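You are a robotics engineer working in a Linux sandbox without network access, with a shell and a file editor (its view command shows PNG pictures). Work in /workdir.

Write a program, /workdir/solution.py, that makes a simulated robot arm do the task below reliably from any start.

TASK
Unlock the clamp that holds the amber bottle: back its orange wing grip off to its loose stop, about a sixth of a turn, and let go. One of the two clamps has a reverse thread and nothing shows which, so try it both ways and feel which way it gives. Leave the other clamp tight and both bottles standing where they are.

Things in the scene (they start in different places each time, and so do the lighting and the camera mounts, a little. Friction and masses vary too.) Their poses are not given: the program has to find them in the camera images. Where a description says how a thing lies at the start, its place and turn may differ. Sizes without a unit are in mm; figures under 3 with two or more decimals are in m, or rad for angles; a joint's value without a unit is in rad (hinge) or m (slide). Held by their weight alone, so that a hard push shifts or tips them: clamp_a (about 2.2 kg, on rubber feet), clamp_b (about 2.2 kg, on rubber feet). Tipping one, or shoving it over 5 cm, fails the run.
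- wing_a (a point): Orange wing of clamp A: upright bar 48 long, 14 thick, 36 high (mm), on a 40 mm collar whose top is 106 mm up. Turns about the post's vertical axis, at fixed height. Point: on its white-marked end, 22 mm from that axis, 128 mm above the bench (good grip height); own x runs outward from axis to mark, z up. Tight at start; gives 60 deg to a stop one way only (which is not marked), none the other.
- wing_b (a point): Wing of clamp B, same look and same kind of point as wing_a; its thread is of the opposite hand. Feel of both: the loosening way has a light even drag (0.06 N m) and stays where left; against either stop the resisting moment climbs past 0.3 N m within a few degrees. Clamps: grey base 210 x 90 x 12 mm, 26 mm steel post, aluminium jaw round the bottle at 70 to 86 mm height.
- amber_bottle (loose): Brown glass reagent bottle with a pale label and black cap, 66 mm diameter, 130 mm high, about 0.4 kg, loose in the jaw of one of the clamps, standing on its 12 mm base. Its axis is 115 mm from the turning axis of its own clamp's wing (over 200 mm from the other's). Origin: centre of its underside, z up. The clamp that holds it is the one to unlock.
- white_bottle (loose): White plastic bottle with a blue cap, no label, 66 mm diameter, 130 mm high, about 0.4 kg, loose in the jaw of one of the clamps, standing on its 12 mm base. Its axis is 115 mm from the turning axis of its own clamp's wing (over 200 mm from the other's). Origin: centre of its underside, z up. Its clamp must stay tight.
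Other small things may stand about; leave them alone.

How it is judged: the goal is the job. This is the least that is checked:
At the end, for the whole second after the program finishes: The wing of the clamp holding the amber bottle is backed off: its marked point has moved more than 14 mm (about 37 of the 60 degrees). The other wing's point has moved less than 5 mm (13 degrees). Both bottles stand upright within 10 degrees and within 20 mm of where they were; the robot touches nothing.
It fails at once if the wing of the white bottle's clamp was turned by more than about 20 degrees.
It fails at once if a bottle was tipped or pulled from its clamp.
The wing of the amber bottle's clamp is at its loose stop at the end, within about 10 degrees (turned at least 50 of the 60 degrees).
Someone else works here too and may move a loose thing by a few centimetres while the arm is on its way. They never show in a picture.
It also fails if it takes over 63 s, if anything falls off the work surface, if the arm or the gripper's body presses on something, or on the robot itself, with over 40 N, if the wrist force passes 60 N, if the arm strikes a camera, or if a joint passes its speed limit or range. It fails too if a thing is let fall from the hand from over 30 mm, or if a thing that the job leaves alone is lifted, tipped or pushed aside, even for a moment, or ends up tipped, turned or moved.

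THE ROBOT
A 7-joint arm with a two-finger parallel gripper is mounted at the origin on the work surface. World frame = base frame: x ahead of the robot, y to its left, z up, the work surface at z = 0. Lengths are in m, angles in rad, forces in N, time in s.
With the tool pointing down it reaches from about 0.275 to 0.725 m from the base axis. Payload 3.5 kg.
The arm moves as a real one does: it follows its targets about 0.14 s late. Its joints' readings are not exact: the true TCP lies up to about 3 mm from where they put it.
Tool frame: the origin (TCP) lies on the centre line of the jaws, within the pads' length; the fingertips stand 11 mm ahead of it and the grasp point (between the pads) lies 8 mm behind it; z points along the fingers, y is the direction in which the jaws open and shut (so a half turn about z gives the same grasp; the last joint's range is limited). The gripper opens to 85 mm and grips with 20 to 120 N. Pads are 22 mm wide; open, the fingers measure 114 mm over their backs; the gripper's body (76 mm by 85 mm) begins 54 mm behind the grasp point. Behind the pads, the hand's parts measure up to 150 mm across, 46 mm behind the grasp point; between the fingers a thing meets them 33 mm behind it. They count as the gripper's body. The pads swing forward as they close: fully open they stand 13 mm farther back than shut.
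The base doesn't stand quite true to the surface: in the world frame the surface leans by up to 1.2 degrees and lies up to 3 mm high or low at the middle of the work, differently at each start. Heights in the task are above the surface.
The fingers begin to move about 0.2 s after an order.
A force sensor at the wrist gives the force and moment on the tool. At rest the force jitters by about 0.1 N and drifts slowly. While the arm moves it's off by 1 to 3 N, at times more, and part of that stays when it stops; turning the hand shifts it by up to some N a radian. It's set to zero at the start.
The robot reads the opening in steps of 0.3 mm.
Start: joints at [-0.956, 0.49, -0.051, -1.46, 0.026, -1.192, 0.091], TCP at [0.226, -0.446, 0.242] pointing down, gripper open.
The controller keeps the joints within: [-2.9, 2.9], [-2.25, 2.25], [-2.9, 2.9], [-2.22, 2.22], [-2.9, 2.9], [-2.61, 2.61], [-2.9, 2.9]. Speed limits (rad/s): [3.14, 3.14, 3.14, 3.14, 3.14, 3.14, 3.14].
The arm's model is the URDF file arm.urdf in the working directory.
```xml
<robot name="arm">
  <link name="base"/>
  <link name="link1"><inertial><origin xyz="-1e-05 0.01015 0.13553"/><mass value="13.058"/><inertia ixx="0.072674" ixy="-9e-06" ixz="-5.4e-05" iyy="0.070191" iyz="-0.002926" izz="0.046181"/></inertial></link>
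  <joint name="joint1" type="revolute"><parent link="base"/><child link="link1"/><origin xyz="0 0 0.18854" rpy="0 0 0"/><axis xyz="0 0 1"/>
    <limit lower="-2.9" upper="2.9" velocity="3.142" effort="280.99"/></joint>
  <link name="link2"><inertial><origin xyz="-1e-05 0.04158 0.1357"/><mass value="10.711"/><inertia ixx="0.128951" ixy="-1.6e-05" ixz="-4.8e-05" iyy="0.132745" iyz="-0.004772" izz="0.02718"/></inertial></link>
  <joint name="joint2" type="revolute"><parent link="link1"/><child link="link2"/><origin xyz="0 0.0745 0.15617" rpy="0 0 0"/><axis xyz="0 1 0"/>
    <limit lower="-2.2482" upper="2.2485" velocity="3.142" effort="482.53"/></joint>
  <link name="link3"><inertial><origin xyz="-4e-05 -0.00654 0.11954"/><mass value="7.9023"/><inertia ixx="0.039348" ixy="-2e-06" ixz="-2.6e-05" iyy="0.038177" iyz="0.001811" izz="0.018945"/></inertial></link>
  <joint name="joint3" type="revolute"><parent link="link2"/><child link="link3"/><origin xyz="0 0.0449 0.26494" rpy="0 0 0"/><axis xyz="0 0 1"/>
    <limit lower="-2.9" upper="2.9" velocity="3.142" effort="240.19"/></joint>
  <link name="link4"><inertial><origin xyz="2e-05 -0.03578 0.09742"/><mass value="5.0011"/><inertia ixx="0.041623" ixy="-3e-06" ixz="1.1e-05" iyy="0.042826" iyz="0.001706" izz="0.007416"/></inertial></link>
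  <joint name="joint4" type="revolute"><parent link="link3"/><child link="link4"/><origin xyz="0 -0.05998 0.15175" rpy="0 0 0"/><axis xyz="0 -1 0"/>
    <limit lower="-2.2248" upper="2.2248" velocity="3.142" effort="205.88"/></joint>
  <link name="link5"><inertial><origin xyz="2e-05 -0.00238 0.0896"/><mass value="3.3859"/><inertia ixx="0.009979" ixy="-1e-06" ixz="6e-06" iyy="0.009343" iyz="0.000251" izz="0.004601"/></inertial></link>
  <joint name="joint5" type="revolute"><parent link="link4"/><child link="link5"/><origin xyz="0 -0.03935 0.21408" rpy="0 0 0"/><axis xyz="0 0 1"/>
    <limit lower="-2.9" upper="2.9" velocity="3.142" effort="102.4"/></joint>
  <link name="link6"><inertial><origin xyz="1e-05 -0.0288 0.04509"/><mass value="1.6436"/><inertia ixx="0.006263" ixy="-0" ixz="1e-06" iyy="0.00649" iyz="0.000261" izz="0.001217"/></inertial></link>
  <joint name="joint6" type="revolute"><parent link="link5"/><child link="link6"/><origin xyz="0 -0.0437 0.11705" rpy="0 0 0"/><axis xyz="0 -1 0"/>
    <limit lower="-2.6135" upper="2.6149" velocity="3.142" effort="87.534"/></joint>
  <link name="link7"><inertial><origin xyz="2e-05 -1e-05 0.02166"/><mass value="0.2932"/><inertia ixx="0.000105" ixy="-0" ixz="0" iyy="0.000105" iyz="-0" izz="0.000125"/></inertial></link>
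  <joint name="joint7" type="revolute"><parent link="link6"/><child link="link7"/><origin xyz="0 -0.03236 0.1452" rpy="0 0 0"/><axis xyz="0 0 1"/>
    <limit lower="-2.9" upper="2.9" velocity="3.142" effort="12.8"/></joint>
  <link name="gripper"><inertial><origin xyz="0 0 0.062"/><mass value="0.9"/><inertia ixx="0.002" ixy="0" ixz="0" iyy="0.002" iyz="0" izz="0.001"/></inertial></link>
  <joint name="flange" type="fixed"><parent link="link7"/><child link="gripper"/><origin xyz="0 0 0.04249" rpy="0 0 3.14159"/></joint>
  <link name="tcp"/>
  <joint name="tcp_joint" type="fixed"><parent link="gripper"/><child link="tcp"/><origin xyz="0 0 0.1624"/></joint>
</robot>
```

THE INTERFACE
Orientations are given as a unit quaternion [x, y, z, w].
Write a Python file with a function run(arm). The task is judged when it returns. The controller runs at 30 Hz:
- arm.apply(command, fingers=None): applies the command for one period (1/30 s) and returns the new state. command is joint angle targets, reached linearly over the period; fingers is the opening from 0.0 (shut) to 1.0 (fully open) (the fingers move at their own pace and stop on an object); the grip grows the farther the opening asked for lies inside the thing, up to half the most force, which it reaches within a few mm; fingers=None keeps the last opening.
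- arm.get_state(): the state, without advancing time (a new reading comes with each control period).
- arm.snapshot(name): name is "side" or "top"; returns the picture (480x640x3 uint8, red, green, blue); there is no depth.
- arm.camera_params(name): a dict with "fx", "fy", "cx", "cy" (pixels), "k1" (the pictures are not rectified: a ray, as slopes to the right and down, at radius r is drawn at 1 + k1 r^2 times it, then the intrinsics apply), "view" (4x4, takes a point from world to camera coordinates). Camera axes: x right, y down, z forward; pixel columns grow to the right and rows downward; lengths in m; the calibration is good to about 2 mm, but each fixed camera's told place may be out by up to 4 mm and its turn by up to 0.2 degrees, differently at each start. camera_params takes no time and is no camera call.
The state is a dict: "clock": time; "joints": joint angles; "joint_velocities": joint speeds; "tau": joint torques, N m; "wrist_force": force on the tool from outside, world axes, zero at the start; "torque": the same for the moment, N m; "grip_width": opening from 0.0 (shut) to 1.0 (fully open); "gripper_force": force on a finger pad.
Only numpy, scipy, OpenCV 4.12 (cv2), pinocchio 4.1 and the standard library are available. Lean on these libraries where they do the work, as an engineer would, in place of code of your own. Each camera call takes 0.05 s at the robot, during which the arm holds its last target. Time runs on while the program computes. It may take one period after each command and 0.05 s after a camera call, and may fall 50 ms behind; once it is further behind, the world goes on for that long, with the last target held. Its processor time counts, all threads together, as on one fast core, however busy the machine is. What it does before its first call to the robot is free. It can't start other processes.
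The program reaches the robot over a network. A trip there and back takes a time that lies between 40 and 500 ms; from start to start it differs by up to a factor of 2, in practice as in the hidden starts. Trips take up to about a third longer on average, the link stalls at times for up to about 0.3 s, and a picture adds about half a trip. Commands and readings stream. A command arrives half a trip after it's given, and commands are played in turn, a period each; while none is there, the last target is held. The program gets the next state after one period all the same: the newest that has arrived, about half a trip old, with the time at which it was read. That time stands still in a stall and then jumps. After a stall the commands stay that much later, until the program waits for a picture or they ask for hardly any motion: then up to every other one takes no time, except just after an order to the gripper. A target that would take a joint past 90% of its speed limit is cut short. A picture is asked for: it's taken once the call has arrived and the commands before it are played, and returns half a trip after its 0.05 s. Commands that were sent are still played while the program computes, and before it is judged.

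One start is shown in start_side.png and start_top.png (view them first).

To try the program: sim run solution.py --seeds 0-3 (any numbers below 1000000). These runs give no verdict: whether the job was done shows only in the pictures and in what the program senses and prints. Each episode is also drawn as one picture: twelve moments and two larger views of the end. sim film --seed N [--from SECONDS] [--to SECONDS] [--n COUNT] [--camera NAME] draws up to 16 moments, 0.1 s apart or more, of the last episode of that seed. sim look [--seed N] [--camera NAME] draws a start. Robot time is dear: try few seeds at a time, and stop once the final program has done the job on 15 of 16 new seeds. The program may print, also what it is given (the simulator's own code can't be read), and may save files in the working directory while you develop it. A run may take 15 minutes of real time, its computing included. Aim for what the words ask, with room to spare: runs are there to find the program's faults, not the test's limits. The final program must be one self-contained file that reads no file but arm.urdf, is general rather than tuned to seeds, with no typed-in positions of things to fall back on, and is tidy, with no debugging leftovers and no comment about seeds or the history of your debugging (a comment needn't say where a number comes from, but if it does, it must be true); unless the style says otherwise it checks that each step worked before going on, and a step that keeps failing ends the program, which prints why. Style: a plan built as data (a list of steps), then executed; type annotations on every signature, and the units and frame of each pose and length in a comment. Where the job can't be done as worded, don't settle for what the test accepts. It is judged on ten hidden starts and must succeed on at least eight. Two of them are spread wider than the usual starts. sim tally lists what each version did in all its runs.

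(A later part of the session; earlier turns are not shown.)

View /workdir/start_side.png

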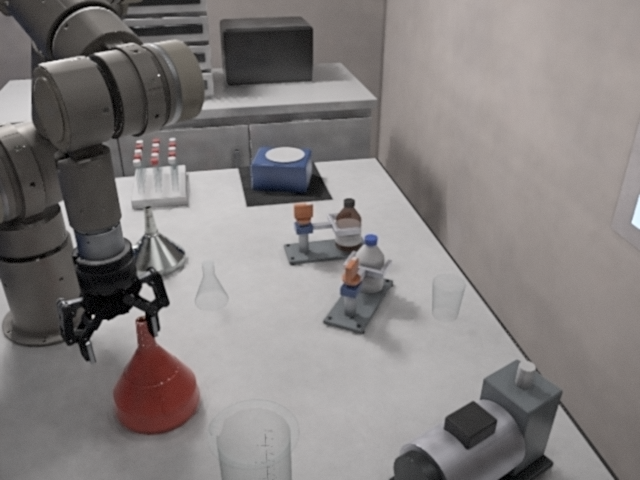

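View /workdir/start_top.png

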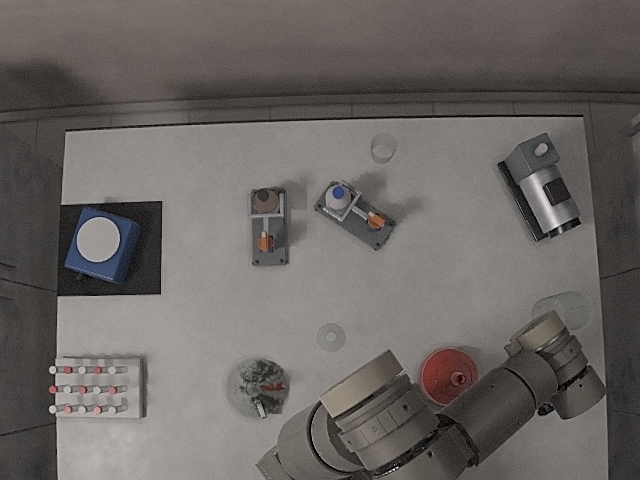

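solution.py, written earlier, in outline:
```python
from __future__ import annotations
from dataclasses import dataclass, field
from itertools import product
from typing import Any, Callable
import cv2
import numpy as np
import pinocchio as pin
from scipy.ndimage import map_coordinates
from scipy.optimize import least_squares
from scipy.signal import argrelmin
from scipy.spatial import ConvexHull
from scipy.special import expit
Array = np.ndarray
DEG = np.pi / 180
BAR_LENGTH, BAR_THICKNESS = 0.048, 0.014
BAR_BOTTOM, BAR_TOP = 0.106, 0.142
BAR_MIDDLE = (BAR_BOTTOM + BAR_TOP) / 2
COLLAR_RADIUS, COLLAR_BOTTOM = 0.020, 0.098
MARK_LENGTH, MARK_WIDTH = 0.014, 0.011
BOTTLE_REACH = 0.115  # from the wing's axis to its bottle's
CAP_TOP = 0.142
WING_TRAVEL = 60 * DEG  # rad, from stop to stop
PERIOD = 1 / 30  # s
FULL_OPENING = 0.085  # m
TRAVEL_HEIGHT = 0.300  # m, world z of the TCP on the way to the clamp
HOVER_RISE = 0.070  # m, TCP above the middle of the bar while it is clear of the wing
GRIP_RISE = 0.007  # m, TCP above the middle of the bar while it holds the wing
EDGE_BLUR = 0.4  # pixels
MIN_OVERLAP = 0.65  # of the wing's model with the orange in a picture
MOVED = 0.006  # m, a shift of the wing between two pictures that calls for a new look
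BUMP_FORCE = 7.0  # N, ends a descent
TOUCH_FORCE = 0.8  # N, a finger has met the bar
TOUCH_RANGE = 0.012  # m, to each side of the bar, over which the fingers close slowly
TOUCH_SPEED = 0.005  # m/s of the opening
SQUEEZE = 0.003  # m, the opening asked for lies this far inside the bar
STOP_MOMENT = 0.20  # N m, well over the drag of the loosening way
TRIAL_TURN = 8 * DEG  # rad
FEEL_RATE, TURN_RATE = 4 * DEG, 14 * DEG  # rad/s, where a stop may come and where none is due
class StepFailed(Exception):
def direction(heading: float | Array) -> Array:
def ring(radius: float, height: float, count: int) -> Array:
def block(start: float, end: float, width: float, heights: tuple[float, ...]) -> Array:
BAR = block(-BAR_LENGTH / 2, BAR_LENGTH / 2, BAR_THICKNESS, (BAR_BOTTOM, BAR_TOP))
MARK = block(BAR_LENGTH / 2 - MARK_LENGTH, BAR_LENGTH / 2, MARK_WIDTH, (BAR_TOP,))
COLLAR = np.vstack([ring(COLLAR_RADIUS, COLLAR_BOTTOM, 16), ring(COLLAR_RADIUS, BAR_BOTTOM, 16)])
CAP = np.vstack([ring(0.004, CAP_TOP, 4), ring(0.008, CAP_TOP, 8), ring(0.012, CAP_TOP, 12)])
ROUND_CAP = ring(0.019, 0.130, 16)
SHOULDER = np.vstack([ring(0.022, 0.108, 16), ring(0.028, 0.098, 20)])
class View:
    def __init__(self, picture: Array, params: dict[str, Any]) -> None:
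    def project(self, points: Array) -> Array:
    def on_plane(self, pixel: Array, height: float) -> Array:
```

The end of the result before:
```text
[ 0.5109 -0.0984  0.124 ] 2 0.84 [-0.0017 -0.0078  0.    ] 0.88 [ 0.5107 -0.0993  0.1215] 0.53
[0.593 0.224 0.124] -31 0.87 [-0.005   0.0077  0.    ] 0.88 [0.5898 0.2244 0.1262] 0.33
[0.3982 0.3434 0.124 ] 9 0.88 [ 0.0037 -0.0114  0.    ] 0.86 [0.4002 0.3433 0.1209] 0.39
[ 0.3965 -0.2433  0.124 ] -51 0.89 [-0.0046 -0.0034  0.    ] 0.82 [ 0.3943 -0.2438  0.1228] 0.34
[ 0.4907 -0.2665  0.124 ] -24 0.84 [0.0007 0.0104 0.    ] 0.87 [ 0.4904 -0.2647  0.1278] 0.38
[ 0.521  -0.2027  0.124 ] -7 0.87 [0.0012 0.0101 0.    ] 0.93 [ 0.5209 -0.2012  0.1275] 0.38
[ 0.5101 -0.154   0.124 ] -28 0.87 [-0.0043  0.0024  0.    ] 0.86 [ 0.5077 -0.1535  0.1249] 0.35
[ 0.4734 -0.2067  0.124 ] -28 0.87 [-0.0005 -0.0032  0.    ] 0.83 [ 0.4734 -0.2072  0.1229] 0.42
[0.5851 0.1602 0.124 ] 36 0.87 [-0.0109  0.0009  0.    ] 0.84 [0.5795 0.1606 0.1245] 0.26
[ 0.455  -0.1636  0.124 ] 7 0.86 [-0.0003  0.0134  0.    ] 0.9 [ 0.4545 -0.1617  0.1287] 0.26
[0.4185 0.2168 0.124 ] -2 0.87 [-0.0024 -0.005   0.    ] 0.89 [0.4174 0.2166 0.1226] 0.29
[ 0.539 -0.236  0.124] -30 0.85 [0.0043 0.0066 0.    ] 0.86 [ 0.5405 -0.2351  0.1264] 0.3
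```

```bash
cd /workdir; cat solution.py wrap.txt > dev.py; sim run dev.py --seeds 0-1; python -c "import matplotlib" ; ls pics
```

```text
seed 0: ran (40.21 s, 0.43 s of it while the program computed)
  peaks (forces smoothed over 0.04 s; joint_speed as a share of its limit): {'wrist_N': 9.91, 'joint_speed': 0.54}
  printed:
    0.0 find the wing
    wing at [0.5898 0.2244 0.1262] m, heading -31 deg
    0.0 hover
    wing shift 0.3 mm
    5.3 lower
    7.9 centre lengthwise
    touched at 51.3 mm with -1.4 N: the bar lies -1.6 mm off
    13.7 centre crosswise
    touched at 22.1 mm with 1.0 N: the bar lies +4.0 mm off
    21.4 grip
    24.1 try both ways
    it gives clockwise; tight at 1.5
    29.5 back off
    the hand turned 61.1 deg from stop to stop
    36.5 let go
    data/r1799217560185018967.pkl
seed 1: ran (41.22 s, 0.24 s of it while the program computed)
  peaks (forces smoothed over 0.04 s; joint_speed as a share of its limit): {'wrist_N': 11.87, 'joint_speed': 0.54}
  printed:
    0.0 find the wing
    wing at [0.4002 0.3433 0.1209] m, heading 9 deg
    0.0 hover
    wing shift 0.2 mm
    6.5 lower
    9.3 centre lengthwise
    touched at 51.9 mm with -1.6 N: the bar lies -2.0 mm off
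    15.1 centre crosswise
    touched at 31.5 mm with 0.9 N: the bar lies +8.7 mm off
    21.4 grip
    25.0 try both ways
    it gives anticlockwise; tight at -0.5
    30.1 back off
    the hand turned 60.8 deg from stop to stop
    37.2 let go
    data/r1799217572928980712.pkl
seed 0 drawn, picture: /workdir/pics/film_14_0.png
seed 1 drawn, picture: /workdir/pics/film_14_1.png
2 run
film_14_0.png
film_14_1.png
Traceback (most recent call last):
  File "<string>", line 1, in <module>
    import matplotlib
ModuleNotFoundError: No module named 'matplotlib'
```

View /workdir/pics/film_14_1.png

```bash
cd /workdir; cat > /tmp/p.py <<'E'
import sys;sys.path.insert(0,'/workdir')
from solution import *
import pickle
class A:
    def get_state(s): return {'joints':np.zeros(7)}
h=Hand(A())
def load(f):
    L,P=pickle.load(open(f,'rb'))
    t=np.array([s['clock'] for _,_,s in L]);c=np.array([h.pose_at(q) for q,_,_ in L]);m=np.array([h.pose_at(s['joints']) for _,_,s in L])
    c[:,3]=np.unwrap(c[:,3]);m[:,3]=np.unwrap(m[:,3])
    g=lambda k:np.array([s[k] for _,_,s in L])
    return t,c,m,np.array([f for _,f,_ in L])*85,g('grip_width')*85,g('wrist_force'),g('torque'),g('gripper_force')
def plot(f,t0=6):
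    t,c,m,fc,w,F,M,G=load(f);k=t>t0
    Y=np.column_stack([np.cos(m[:,3]),np.sin(m[:,3])]);X=np.column_stack([Y[:,1],-Y[:,0]])
    rows=[('pos err mm',np.clip((m-c)[:,:3]*1e3,-3,3)),('head',np.column_stack([c[:,3],m[:,3]])/DEG),('width',np.column_stack([fc,w,G])),('F tool x,jaw,z',np.column_stack([(F[:,:2]*X).sum(1),(F[:,:2]*Y).sum(1),F[:,2]])),('Mz',M[:,2:]),('Mxy',M[:,:2])]
    out=[]
    for n,y in rows:
        im=np.full((190,1600,3),255,'u1');y=y[k];lo,hi=y.min(),y.max()
        fx=lambda x:(60+(x-t0)/(t[-1]-t0)*1530);fy=lambda v:180-(v-lo)/(hi-lo)*170
        for s in range(int(t0),int(t[-1])+1,2):
            cv2.line(im,(int(fx(s)),0),(int(fx(s)),190),(225,)*3);cv2.putText(im,str(s),(int(fx(s)),188),0,.35,(0,0,0))
        if lo<0<hi: cv2.line(im,(60,int(fy(0))),(1600,int(fy(0))),(170,)*3)
        for v in np.linspace(lo,hi,5): cv2.putText(im,'%.2f'%v,(0,int(fy(v))+4),0,.4,(0,0,0))
        for j in range(y.shape[1]): cv2.polylines(im,[np.column_stack([fx(t[k]),fy(y[:,j])]).astype('i4')],False,[(0,0,255),(0,150,0),(255,0,0)][j],1,cv2.LINE_AA)
        cv2.putText(im,n,(70,14),0,.5,(0,0,0));out.append(im)
    return np.vstack(out)
if __name__=='__main__':
    for i,f in enumerate(sys.argv[1:]): cv2.imwrite('/tmp/p%d.png'%i,plot(f))
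E
python /tmp/p.py data/r*.pkl
```

View /tmp/p0.png

View /tmp/p1.png

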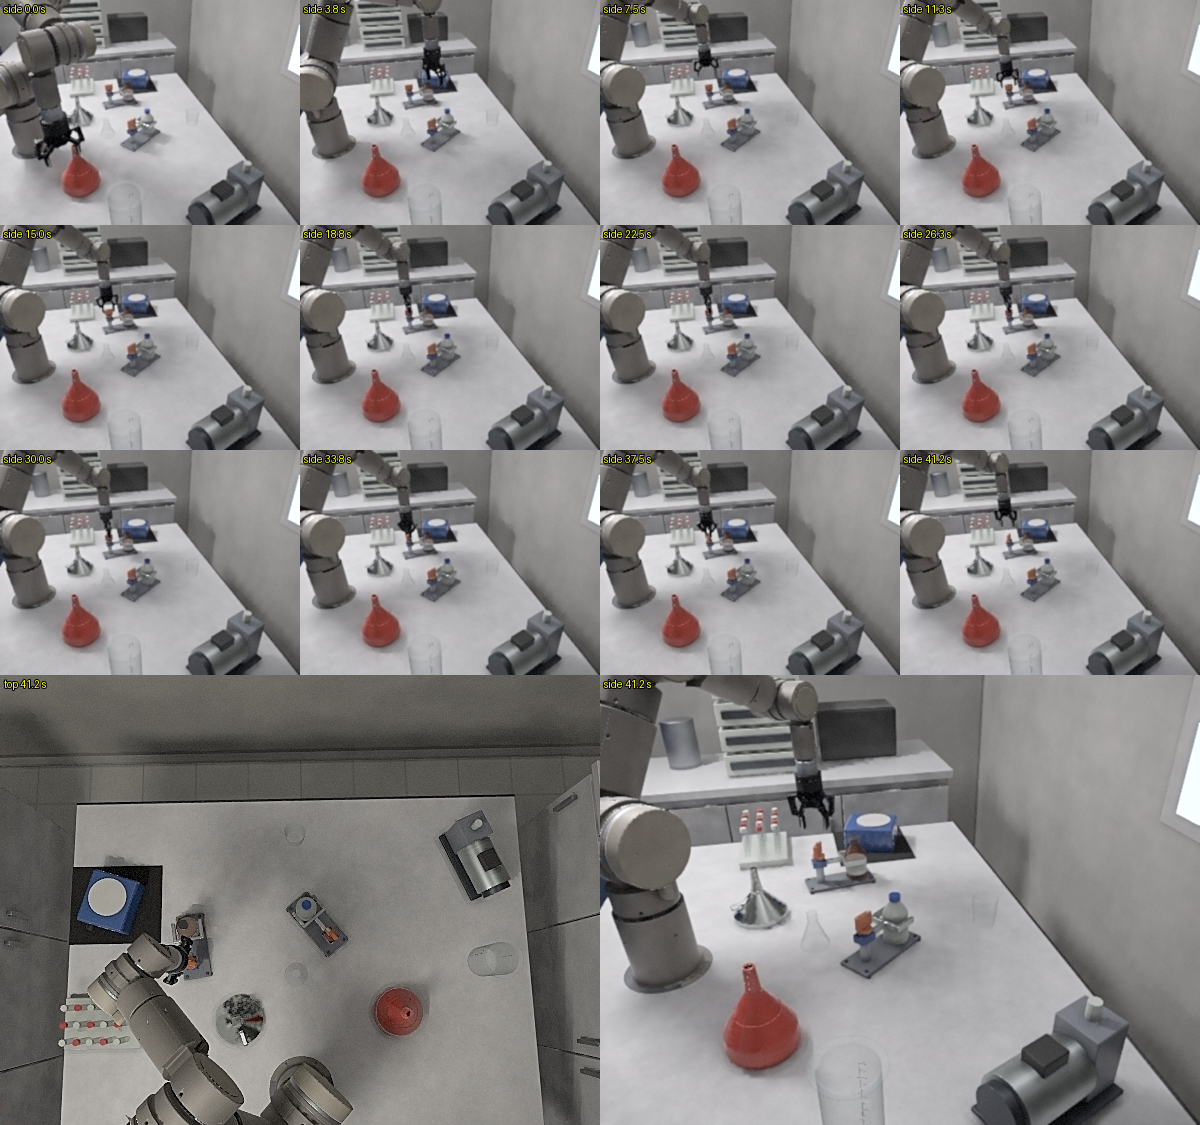

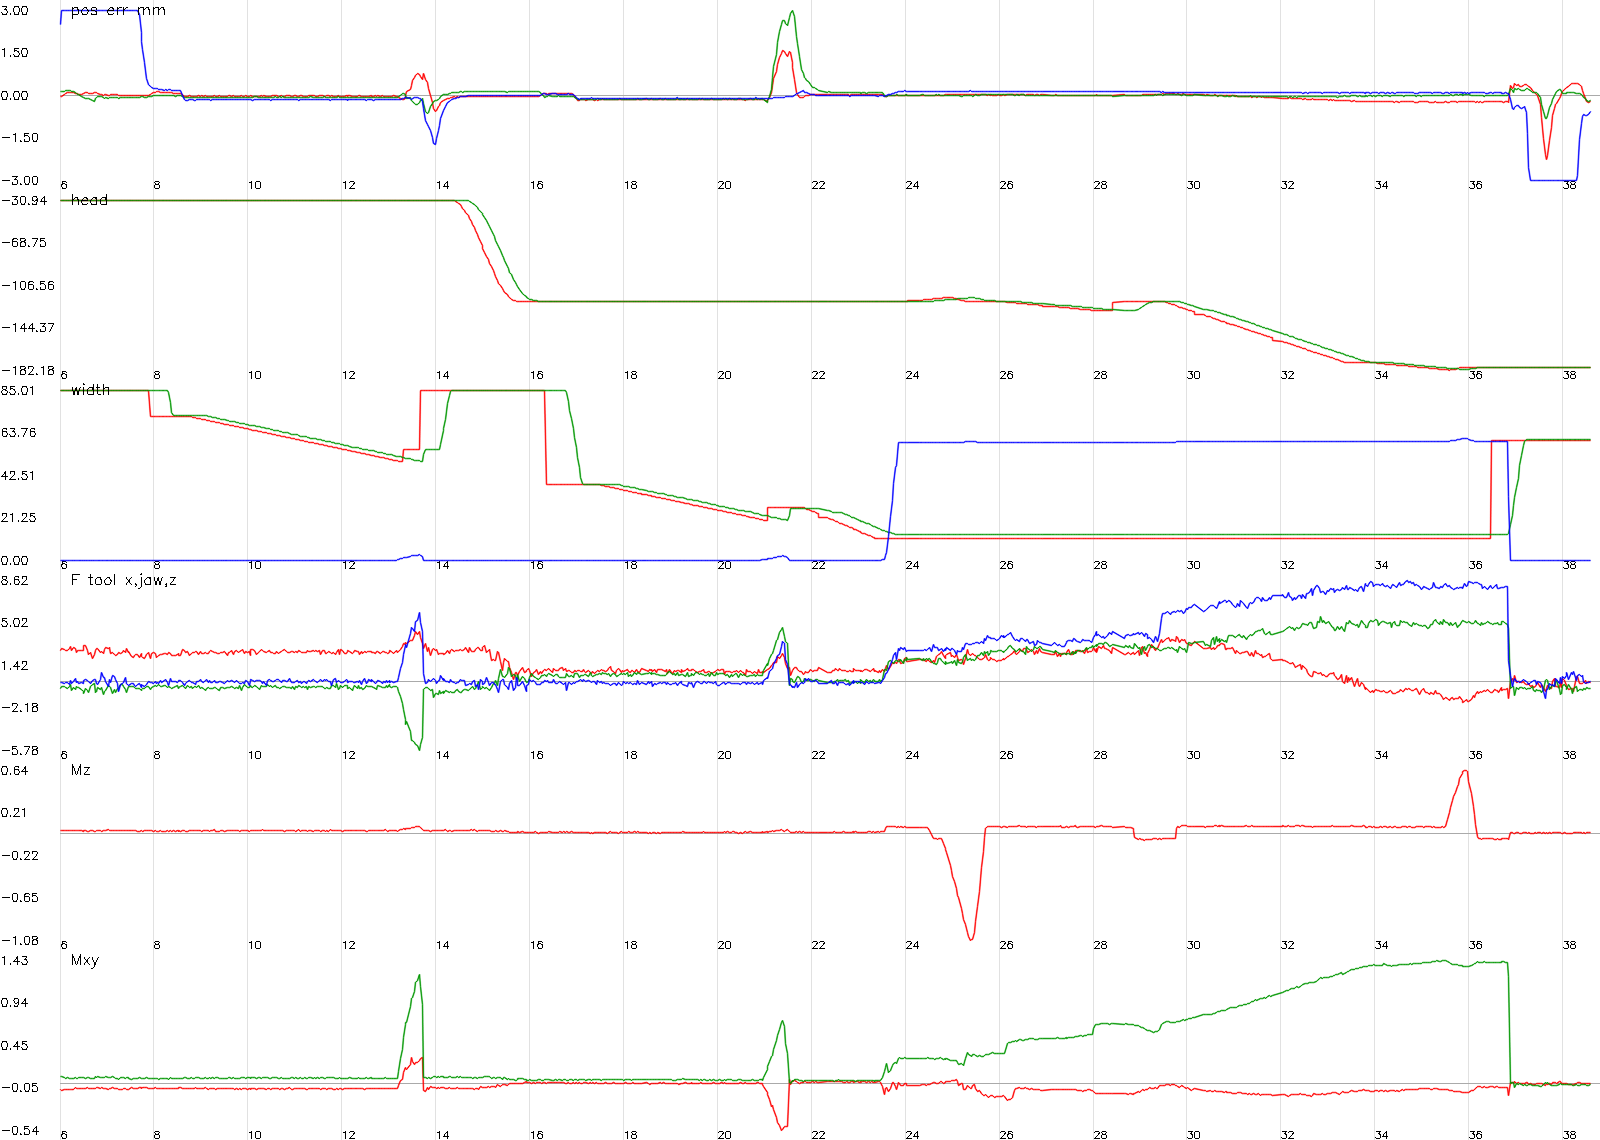

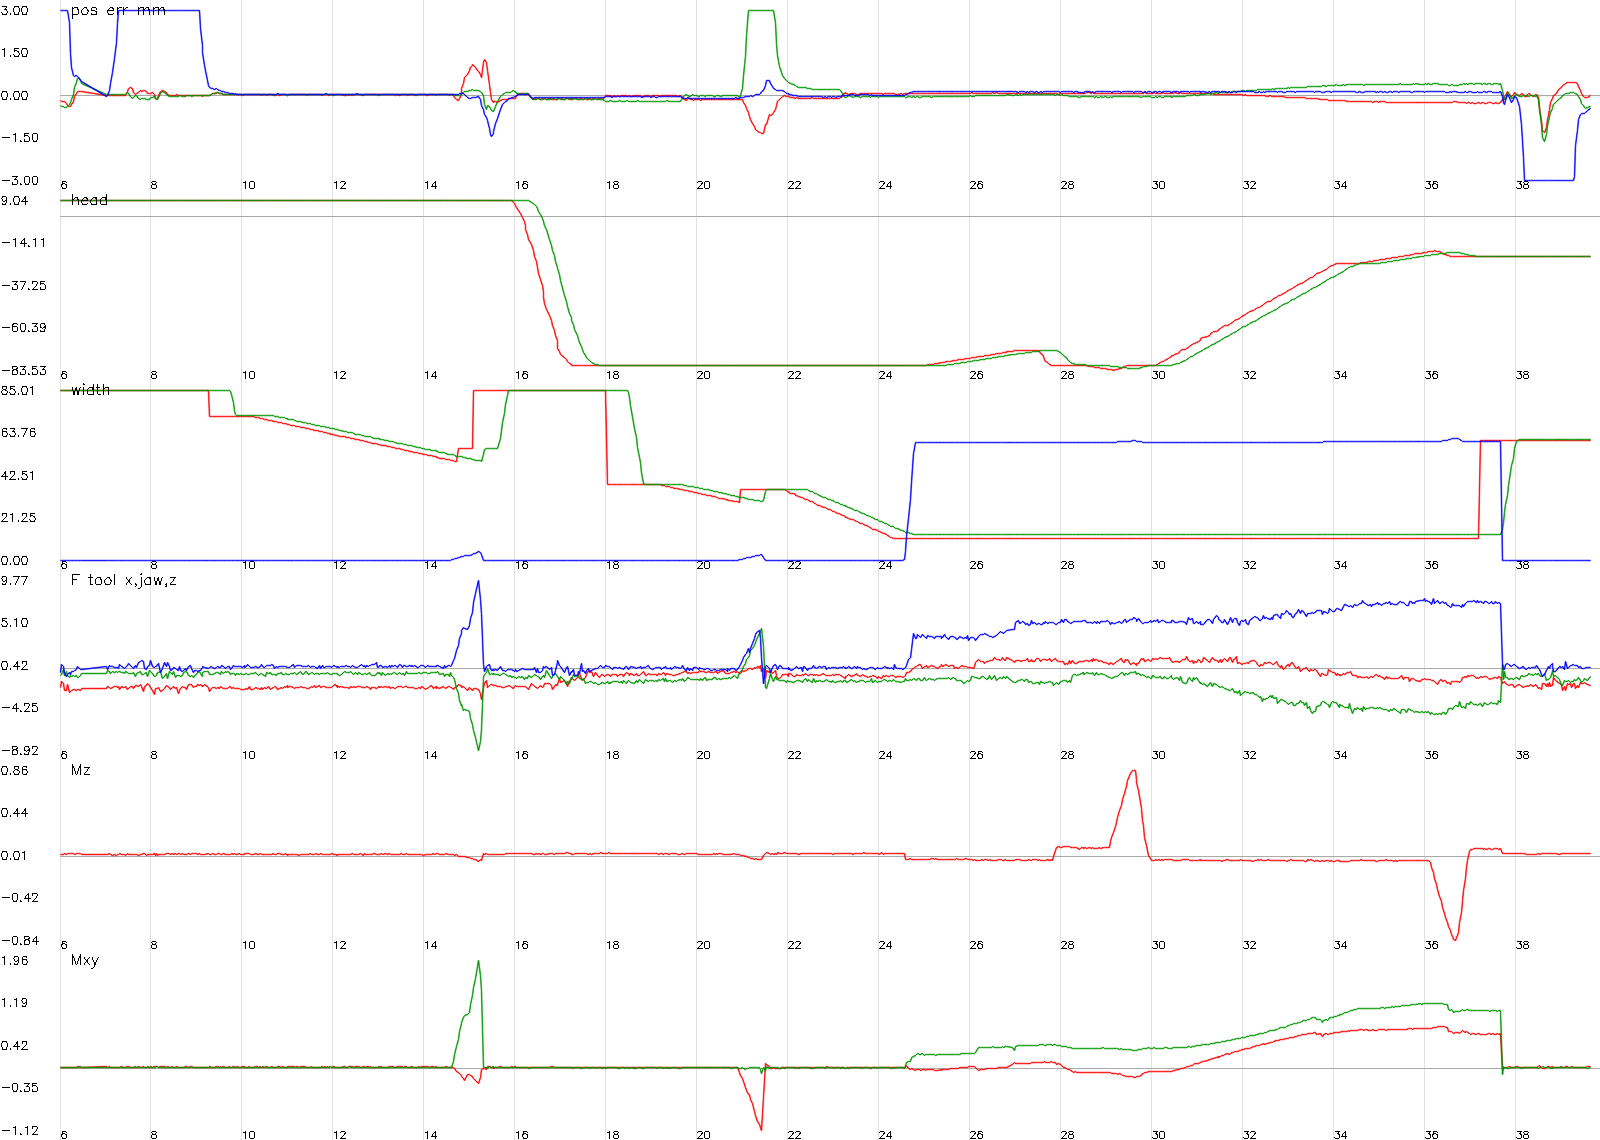

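```bash
cd /workdir; cat > /tmp/q.py <<'E'
import sys;sys.path.insert(0,'/tmp')
from p import *
import glob
np.set_printoptions(precision=2,suppress=True,linewidth=200)
for f in sorted(glob.glob('data/r*.pkl')):
    t,c,m,fc,w,F,M,G=load(f)
    for i in np.where((G[1:]>0.05)&(G[:-1]<=0.05))[0][:4]:
        J=(F[:,:2]*direction(m[:,3])[:,:2]).sum(1)
        print('t',t[i],'\n w',w[i-1:i+14],'\n G',G[i-1:i+14],'\n J',J[i-1:i+14]-J[i-12:i-2].mean(), J[i-60:i-2].std())
q0=np.array([-0.956, 0.49, -0.051, -1.46, 0.026, -1.192, 0.091]);print(h.pose_at(q0))
for z in(.131,.18,.2,.3):
  q=q0;r=.5
  try:
    while 1: q=h.joints_for(np.array([r*np.cos(-1.1),r*np.sin(-1.1),z,h.pose_at(q0)[3]]),q);r+=.002
  except StepFailed: print(z,r,q)
  q=q0;r=.5
  try:
    while 1: q=h.joints_for(np.array([r*np.cos(-1.1),r*np.sin(-1.1),z,h.pose_at(q0)[3]]),q);r-=.002
  except StepFailed: print(z,r,q)
E
python /tmp/q.py
```

```text
t 13.1833 
 w [51.92 51.92 51.59 51.59 51.27 51.27 50.94 50.94 50.94 50.62 50.29 50.29 49.97 49.97 49.64] 
 G [0.   0.   0.15 0.58 0.78 1.09 1.43 1.37 1.41 1.83 2.13 2.03 2.13 2.36 2.45] 
 J [-0.02 -0.1  -0.38 -0.79 -1.4  -1.91 -2.77 -3.2  -2.92 -3.82 -4.54 -4.56 -4.71 -4.92 -4.97] 0.11870350952007779
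t 20.9667 
 w [22.39 22.39 22.39 22.06 22.06 21.74 21.42 21.42 21.42 21.09 20.77 20.77 20.44 20.44 20.12] 
 G [0.   0.01 0.11 0.38 0.52 0.7  0.89 0.91 1.07 1.44 1.61 1.82 1.99 2.03 1.85] 
 J [-0.02  0.07  0.41  1.03  0.86  1.43  1.78  1.91  2.17  2.97  3.1   3.63  3.91  4.06  3.32] 0.10660090526546005
t 23.4833 
 w [15.57 15.25 14.93 14.6  14.28 14.28 13.95 13.63 13.3  13.3  12.98 12.98 12.98 12.98 12.98] 
 G [ 0.    0.    0.18  0.44  2.19  3.96 11.86 21.58 29.73 38.07 46.47 47.42 58.88 58.76 58.76] 
 J [ 0.08 -0.03  0.14  0.99  0.92  0.89  1.67  1.73  1.51  1.5   1.75  1.76  1.63  1.62  1.77] 0.4396941925198216
t 14.6083 
 w [52.56 52.56 52.56 52.24 51.92 51.92 51.92 51.59 51.59 51.27 51.27 50.94 50.62 50.62 50.29] 
 G [0.   0.01 0.3  0.54 0.84 1.06 1.36 1.65 1.75 1.99 2.09 2.12 2.13 2.47 2.83] 
 J [ 0.08 -0.22 -0.39 -0.68 -1.67 -2.21 -2.97 -3.56 -3.35 -4.09 -3.93 -4.05 -4.18 -4.92 -5.63] 0.10689608183354507
t 20.8917 
 w [31.8  31.8  31.47 31.47 31.15 31.15 30.82 30.82 30.5  30.5  30.5  30.18 29.85 29.85 29.53] 
 G [0.   0.   0.21 0.32 0.44 0.66 0.89 1.03 1.19 1.15 1.35 1.52 1.9  2.1  2.25] 
 J [ 0.27 -0.03  0.68  0.8   1.05  1.29  1.68  2.05  2.32  2.59  3.11  3.34  3.7   4.03  4.52] 0.13065192987093652
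t 24.5583 
 w [14.6  14.28 13.95 13.63 13.63 13.3  13.3  12.98 12.98 12.98 12.98 12.98 12.98 12.98 12.98] 
 G [ 0.    0.04  4.27 11.98 20.92 30.04 38.93 53.51 58.89 58.83 58.84 58.83 58.84 58.84 58.84] 
 J [-0.08 -0.06  0.23 -0.   -0.02  0.17  0.    0.22  0.09  0.06  0.28  0.24  0.05 -0.01  0.31] 0.10511870540315006
[ 0.23 -0.45  0.24 -2.67]
0.131 0.7380000000000002 [-1.02  1.35 -0.05 -0.1   0.05 -1.69  0.07]
0.131 0.31599999999999984 [-0.88  0.29 -0.05 -2.2   0.02 -0.65  0.15]
0.18 0.7280000000000002 [-1.02  1.3  -0.05 -0.06  0.05 -1.78  0.08]
0.18 0.2899999999999998 [-0.86  0.13 -0.05 -2.2   0.01 -0.81  0.18]
0.2 0.7220000000000002 [-1.02  1.26 -0.05 -0.09  0.05 -1.79  0.08]
0.2 0.2779999999999998 [-0.85  0.06 -0.05 -2.2   0.   -0.88  0.2 ]
0.3 0.6860000000000002 [-1.02  1.12 -0.05 -0.07  0.05 -1.94  0.08]
0.3 0.1639999999999997 [-0.67 -0.4  -0.05 -2.2  -0.02 -1.34  0.39]
```

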